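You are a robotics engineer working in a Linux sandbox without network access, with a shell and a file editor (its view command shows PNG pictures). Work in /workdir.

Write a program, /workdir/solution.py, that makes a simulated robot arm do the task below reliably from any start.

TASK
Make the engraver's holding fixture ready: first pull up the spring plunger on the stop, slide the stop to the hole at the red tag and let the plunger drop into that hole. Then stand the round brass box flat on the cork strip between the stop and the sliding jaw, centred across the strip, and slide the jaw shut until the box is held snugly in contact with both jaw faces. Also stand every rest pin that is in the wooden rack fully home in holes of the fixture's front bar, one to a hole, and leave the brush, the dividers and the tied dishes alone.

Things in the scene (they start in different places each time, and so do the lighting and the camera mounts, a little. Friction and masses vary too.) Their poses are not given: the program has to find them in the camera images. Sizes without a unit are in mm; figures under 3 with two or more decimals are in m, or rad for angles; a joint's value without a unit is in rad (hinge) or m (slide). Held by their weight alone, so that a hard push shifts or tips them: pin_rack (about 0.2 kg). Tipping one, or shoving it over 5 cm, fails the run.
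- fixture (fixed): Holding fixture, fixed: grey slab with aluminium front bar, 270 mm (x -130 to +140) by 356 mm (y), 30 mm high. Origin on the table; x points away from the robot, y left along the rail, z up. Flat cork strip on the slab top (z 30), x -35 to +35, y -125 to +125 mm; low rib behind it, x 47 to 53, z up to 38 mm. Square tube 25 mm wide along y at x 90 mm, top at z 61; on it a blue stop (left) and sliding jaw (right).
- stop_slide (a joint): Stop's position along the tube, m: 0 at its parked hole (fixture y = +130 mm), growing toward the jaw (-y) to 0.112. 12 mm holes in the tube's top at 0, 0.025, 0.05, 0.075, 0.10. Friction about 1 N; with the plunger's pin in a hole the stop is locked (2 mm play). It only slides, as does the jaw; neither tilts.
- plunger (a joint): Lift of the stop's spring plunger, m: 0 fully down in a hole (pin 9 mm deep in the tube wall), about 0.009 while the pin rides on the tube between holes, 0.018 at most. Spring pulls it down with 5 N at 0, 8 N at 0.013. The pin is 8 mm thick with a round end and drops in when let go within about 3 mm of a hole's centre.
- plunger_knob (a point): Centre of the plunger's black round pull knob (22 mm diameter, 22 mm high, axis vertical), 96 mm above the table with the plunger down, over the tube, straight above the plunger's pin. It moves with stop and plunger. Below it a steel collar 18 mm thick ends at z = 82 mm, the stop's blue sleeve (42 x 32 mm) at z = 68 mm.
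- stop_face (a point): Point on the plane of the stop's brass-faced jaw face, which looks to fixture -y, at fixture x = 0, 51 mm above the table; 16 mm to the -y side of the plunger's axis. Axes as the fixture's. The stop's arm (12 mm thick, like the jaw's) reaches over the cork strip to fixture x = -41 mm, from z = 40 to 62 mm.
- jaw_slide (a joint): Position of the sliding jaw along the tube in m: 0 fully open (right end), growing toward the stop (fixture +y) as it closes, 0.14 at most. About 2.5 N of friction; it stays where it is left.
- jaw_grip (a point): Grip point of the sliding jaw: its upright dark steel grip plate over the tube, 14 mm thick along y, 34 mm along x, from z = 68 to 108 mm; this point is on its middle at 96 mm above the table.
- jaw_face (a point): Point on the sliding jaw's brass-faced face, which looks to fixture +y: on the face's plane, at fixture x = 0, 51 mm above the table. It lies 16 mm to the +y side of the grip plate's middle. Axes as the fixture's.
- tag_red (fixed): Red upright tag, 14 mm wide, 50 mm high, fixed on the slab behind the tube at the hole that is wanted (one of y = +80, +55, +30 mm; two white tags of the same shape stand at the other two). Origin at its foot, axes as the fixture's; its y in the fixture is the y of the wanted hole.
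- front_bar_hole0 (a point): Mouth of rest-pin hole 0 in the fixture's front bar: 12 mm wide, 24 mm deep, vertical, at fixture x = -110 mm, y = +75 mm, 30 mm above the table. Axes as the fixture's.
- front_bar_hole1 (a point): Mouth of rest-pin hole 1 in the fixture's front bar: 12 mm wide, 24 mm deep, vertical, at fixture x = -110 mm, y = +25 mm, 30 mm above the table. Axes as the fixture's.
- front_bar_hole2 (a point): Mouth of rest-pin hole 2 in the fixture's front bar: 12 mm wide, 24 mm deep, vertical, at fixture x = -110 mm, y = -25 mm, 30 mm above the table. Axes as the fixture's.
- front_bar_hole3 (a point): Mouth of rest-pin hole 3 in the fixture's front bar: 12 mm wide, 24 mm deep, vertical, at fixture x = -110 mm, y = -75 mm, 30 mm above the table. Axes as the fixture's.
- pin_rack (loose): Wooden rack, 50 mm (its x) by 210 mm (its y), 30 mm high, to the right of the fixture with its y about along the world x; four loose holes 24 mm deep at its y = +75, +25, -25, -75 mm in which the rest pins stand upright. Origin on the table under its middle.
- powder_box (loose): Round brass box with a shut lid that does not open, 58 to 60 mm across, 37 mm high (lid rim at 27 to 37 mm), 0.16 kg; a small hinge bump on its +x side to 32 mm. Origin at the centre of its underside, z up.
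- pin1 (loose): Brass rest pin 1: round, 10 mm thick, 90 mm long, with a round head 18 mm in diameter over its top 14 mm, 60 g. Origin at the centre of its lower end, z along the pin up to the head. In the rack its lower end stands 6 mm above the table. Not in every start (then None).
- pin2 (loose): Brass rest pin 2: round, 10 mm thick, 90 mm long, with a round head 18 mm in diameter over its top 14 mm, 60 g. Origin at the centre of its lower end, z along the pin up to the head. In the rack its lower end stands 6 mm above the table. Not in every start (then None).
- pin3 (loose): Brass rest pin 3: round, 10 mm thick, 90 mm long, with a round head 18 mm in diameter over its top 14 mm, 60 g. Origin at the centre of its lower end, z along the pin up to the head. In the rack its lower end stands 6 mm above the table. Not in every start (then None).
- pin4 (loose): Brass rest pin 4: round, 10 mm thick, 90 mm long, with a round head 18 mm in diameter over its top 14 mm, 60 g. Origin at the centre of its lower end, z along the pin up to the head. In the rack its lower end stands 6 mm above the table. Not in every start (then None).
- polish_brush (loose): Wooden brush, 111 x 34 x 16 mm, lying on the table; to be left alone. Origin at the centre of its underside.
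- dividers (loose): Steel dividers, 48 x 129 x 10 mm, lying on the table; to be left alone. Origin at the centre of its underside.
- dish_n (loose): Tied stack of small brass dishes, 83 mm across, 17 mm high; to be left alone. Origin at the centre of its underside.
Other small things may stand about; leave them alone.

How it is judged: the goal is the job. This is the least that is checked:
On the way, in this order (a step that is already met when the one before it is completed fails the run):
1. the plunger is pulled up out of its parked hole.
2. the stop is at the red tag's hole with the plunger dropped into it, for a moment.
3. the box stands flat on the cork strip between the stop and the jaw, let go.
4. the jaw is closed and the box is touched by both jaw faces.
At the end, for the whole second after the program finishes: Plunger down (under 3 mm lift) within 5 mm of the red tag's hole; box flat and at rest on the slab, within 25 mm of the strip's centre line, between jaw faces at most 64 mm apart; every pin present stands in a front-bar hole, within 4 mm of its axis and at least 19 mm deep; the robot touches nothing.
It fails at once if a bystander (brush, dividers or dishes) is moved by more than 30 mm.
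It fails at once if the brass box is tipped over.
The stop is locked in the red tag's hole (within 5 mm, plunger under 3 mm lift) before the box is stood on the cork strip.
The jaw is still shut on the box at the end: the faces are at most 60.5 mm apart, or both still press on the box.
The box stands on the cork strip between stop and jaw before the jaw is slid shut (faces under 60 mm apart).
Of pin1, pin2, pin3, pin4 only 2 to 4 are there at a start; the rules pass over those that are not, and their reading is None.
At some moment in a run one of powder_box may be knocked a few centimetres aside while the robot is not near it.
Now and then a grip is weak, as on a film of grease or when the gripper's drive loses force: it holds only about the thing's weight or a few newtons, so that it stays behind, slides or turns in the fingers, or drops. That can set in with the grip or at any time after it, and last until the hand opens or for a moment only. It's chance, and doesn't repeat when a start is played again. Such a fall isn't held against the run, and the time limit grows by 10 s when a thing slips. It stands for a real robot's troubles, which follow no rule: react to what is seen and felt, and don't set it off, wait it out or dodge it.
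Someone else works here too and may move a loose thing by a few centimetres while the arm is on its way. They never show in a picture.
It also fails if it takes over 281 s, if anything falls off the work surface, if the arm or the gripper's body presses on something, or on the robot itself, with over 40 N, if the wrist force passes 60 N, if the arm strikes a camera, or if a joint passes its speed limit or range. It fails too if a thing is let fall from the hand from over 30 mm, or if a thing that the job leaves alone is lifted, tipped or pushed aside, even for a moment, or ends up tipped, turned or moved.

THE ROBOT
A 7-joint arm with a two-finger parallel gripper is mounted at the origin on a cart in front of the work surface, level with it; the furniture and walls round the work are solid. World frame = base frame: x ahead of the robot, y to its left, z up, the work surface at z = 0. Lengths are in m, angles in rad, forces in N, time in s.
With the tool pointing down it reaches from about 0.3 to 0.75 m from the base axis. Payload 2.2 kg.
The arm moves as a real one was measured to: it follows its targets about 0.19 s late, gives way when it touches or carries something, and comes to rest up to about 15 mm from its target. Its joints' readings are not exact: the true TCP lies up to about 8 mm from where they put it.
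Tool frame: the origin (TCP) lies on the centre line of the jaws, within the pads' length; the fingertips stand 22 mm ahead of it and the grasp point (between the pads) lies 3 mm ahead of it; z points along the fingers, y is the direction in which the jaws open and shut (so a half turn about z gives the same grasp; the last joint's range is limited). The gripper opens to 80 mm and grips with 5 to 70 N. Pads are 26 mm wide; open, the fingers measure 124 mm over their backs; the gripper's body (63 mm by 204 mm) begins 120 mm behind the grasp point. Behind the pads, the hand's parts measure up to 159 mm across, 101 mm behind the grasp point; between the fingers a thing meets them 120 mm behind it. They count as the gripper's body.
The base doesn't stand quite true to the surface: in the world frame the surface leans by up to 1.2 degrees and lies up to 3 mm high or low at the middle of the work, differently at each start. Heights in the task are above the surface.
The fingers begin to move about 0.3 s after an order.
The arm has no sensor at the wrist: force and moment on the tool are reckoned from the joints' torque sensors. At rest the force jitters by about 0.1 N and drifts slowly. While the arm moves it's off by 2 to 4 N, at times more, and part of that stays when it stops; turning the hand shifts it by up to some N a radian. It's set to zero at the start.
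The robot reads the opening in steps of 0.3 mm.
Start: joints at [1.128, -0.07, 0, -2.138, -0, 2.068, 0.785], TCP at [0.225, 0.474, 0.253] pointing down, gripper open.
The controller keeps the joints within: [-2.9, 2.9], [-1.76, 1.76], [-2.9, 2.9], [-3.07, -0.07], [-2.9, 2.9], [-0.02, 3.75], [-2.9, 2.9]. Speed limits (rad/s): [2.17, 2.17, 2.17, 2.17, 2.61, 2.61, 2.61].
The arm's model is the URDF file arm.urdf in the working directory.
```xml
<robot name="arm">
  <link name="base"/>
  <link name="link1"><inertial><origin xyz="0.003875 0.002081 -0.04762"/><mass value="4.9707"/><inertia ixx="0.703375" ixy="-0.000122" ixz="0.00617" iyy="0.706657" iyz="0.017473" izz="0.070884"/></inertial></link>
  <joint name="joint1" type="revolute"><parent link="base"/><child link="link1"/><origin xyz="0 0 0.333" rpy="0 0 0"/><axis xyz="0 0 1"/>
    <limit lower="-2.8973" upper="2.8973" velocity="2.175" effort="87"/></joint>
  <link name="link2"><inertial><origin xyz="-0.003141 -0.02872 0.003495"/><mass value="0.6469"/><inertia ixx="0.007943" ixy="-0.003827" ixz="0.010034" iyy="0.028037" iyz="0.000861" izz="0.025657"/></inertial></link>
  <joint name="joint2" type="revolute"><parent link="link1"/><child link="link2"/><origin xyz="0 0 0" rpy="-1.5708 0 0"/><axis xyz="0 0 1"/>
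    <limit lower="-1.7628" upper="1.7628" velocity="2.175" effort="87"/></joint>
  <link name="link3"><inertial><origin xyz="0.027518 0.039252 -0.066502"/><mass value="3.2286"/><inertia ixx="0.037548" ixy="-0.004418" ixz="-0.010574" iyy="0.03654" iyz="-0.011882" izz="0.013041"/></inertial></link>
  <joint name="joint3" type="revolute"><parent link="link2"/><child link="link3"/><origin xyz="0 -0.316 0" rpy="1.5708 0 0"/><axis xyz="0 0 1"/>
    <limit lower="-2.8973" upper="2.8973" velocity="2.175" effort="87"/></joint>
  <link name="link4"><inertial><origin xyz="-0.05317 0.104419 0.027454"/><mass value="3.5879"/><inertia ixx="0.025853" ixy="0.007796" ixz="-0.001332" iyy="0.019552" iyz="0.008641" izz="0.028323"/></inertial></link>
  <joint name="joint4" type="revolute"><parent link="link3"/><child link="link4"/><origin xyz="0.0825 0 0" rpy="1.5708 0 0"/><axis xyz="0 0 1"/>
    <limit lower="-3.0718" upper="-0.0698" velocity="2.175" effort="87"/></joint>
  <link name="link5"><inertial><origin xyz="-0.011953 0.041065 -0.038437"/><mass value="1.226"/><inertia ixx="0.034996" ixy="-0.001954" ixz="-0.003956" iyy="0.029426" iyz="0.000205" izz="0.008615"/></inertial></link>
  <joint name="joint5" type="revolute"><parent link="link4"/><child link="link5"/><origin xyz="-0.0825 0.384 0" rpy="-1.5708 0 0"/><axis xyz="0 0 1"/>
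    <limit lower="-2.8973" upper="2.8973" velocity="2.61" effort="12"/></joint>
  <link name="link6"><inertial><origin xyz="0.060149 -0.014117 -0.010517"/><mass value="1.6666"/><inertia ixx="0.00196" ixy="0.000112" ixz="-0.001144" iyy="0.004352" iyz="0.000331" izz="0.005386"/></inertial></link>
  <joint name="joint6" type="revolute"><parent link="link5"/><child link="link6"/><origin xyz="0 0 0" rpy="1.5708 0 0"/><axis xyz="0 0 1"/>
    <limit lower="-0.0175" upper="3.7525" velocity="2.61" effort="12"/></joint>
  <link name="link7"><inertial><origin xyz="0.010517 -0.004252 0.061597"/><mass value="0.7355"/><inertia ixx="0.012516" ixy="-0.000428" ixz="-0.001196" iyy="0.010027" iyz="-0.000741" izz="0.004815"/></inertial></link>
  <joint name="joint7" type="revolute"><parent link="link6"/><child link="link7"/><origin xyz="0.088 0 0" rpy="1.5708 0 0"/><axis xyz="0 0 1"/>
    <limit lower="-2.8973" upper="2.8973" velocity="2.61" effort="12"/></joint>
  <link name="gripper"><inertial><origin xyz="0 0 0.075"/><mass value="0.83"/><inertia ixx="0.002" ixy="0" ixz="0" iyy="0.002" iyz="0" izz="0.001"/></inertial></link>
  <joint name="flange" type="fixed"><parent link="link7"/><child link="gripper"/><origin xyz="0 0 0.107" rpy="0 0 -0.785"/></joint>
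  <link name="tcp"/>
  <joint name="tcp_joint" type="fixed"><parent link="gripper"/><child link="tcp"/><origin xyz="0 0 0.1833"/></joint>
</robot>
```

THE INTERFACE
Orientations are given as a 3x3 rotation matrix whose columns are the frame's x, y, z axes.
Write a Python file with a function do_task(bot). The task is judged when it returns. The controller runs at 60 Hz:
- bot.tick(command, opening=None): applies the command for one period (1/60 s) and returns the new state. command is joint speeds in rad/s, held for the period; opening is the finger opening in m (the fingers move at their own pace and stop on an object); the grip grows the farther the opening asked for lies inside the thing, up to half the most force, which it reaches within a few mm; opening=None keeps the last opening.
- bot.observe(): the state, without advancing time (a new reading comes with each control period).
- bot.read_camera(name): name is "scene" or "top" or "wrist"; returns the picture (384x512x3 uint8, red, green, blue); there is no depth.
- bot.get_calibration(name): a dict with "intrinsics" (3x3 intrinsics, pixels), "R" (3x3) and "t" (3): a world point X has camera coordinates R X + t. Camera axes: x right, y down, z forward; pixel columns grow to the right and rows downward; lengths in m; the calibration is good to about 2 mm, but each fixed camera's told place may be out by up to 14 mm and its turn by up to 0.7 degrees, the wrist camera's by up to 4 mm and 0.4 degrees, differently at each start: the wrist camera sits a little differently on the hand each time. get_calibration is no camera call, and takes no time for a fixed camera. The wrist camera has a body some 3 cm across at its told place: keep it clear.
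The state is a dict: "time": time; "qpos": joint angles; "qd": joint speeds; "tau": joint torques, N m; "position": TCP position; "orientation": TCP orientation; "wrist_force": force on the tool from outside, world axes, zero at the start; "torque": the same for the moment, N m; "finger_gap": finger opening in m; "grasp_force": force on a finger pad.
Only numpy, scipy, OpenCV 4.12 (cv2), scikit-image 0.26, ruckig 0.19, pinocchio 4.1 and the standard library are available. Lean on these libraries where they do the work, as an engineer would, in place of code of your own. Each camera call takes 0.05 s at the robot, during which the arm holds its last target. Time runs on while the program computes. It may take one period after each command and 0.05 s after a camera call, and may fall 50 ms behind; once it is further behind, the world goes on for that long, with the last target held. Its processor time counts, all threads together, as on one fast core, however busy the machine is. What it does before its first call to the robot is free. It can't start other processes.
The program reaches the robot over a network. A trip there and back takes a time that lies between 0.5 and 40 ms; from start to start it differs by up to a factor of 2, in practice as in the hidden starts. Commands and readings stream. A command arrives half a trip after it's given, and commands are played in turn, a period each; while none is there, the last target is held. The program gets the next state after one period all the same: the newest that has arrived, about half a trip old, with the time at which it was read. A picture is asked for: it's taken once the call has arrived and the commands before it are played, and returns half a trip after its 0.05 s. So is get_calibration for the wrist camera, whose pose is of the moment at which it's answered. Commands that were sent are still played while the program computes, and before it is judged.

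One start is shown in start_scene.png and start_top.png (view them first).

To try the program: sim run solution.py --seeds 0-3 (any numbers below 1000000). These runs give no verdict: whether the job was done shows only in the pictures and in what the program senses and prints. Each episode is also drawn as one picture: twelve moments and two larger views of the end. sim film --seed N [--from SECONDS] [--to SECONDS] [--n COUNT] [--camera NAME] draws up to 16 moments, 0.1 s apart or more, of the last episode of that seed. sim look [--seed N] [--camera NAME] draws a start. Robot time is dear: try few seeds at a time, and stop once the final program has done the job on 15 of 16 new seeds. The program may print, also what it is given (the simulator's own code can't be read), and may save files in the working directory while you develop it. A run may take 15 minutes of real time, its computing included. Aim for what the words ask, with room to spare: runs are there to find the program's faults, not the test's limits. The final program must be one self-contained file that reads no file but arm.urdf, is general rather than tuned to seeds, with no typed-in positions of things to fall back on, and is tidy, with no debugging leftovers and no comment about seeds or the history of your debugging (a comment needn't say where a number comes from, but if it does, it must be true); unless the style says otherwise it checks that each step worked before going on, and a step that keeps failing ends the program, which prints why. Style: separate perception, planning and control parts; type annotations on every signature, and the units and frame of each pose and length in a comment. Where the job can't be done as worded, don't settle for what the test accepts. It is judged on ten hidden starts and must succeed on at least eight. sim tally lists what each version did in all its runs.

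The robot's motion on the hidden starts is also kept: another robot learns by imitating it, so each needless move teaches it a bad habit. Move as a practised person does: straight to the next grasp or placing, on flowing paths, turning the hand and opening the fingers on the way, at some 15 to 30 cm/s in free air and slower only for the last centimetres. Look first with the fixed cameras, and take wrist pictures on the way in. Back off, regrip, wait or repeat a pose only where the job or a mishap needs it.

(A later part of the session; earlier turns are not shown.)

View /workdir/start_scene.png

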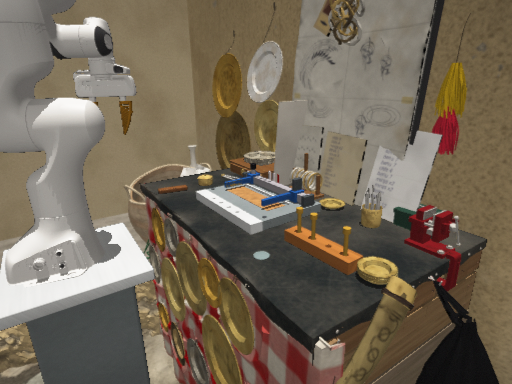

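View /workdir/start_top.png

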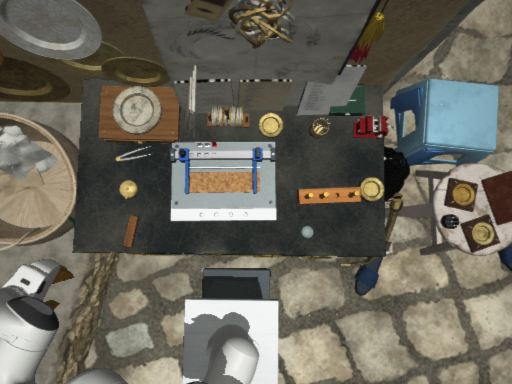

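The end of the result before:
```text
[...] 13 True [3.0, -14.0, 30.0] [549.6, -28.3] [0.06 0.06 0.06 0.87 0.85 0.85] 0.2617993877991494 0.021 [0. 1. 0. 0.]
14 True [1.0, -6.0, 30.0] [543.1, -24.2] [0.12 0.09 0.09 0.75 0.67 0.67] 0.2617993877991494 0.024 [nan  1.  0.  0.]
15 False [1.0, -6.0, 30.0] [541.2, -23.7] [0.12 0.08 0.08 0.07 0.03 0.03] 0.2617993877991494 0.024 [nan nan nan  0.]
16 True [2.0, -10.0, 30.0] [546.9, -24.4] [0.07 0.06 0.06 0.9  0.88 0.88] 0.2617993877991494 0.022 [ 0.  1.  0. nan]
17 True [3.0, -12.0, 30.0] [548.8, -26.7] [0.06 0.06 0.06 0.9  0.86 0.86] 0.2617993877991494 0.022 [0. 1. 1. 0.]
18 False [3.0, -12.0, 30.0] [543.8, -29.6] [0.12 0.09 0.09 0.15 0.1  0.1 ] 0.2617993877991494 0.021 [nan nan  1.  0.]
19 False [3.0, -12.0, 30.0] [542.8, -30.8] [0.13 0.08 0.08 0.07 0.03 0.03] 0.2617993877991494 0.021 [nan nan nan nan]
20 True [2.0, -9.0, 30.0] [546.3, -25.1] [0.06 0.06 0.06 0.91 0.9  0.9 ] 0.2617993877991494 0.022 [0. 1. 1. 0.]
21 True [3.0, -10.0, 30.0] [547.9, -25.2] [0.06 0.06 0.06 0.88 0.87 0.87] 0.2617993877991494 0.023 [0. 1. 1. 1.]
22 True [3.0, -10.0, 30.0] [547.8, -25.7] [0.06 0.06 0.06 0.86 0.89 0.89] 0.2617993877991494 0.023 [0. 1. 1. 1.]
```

```bash
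cd /workdir && python dev/replay.py r23364631 38 55 | awk '/^#/{split($2,a,"=");t=a[2]} t>22' | grep -v "hue_of\|fit_rack\|pins_shown"
```

View /workdir/v0.png

View /workdir/p.png

```text
#12 t=23.17 speed 0.272
      fit_fixture [545.0, 40.2, 1.1, -0.86, -0.32, -4.36] 107/162 5ms
      search_rack [502.6, -315.4, 6.0, -0.86, -0.31, -3.69] 19ms
#13 t=23.62 speed 0.146
      fit_fixture [544.6, 39.7, -1.7, -1.08, 0.04, -4.63] 112/133 4ms
      find_head [500.7, -265.7, 100.5, -1.08, 0.05, -4.16] 7ms
#14 t=27.03 speed 0.111
      fit_fixture [552.1, 47.7, 4.3, -0.72, -0.2, -4.75] 162/195 6ms
      fit_held_pin [-0.0, -0.2, -6.6, -179.51, -0.0, -0.85] 24/26 4ms
#15 t=27.47 speed 0.044
      fit_fixture [552.9, 46.8, 4.6, -0.65, -0.5, -4.73] 145/175 5ms
      fit_held_pin [-0.4, -0.1, -6.0, -179.61, -0.0, -0.65] 23/26 4ms
#16 t=31.00 speed 0.230
      fit_fixture [547.4, 37.8, 0.9, -0.71, -0.55, -4.93] 88/110 5ms
      find_head [495.4, -320.7, 103.4, -0.72, -0.54, -4.27] 6ms
#17 t=31.46 speed 0.107
      fit_fixture [545.4, 38.2, -0.8, -0.83, -0.55, -4.83] 70/80 4ms
      find_head [494.9, -317.8, 101.7, -0.83, -0.55, -4.25] 6ms
#18 t=34.86 speed 0.112
      fit_fixture [551.4, 47.2, 4.1, -0.72, -0.38, -4.73] 179/205 6ms
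      fit_held_pin [-0.2, -0.5, -3.8, -178.78, -0.0, -1.03] 24/28 3ms
#19 t=35.29 speed 0.041
      fit_fixture [552.2, 46.4, 4.1, -0.67, -0.44, -4.68] 168/206 6ms
      fit_held_pin [0.0, -0.4, -4.2, -178.79, -0.0, -1.12] 24/27 4ms
#20 t=38.77 speed 0.235
      fit_fixture [546.3, 37.8, 0.6, -0.66, -0.55, -4.71] 56/75 4ms
      find_head [490.1, -370.9, 103.5, -0.66, -0.55, -4.27] 8ms
#21 t=39.23 speed 0.111
      fit_fixture [544.9, 38.7, -0.7, -0.6, -0.32, -4.93] 49/50 4ms
      find_head [490.5, -367.0, 101.5, -0.6, -0.31, -4.4] 11ms
#22 t=42.62 speed 0.108
      fit_fixture [550.6, 46.5, 3.3, -0.71, -0.28, -4.71] 170/205 5ms
      fit_held_pin [0.2, -0.2, -4.6, -179.38, -0.0, -1.13] 24/27 4ms
#23 t=43.07 speed 0.048
      fit_fixture [551.3, 45.9, 3.0, -0.66, -0.33, -4.66] 161/205 6ms
      fit_held_pin [0.5, -0.2, -5.0, -179.36, -0.0, -1.29] 24/27 4ms
#24 t=46.55 speed 0.234
      fit_fixture None 0ms
      find_head [485.8, -421.1, 104.4, -0.66, -0.33, -4.26] 6ms
#25 t=47.00 speed 0.104
      fit_fixture None 0ms
      find_head [484.7, -417.3, 100.6, -0.66, -0.33, -4.45] 7ms
#26 t=50.45 speed 0.113
      fit_fixture [549.9, 46.1, 2.8, -0.76, -0.23, -4.65] 146/194 5ms
      fit_held_pin [-3.9, -0.3, -11.4, -178.66, 0.0, 5.94] 22/28 4ms
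#27 t=50.90 speed 0.053
      fit_fixture [550.1, 44.6, 1.8, -0.79, -0.09, -4.64] 145/189 5ms
      fit_held_pin [0.8, -0.3, -4.0, -178.99, 0.0, -0.84] 24/27 4ms
#28 t=51.22 speed 0.054
      fit_fixture [550.7, 45.2, 4.5, -0.66, -0.42, -4.64] 139/188 5ms
      fit_held_pin [-3.5, -0.2, -12.6, -178.62, 0.0, 6.02] 23/28 4ms
#29 t=51.54 speed 0.062
      fit_fixture [550.6, 44.8, 2.7, -0.68, -0.1, -4.65] 137/184 5ms
      fit_held_pin [-3.6, -0.1, -12.2, -178.61, 0.0, 5.66] 21/27 4ms
#30 t=53.73 speed 0.003
      fit_fixture [550.6, 43.8, 2.8, -0.81, -0.03, -4.7] 154/198 5ms
      search_rack [487.3, -316.1, 4.3, -0.81, -0.08, -12.5] 19ms
      fit_fixture [550.6, 43.8, 2.7, -0.84, 0.03, -4.7] 156/198 5ms
      fit_fixture [550.6, 43.8, 2.7, -0.84, 0.05, -4.7] 156/198 5ms
      find_slider 0.08260691372243335 21/21 3ms
      find_slider -0.007284115589091649 21/21 3ms
      find_box ([628.5, 124.1, 31.4, -0.84, 0.05, -4.7], 0.06) 10ms
      find_box ([556.1, 84.9, 32.1, -0.84, 0.05, -4.7], 0.71) 9ms
done: stop locked, box clamped, 4 pins in the front bar
```

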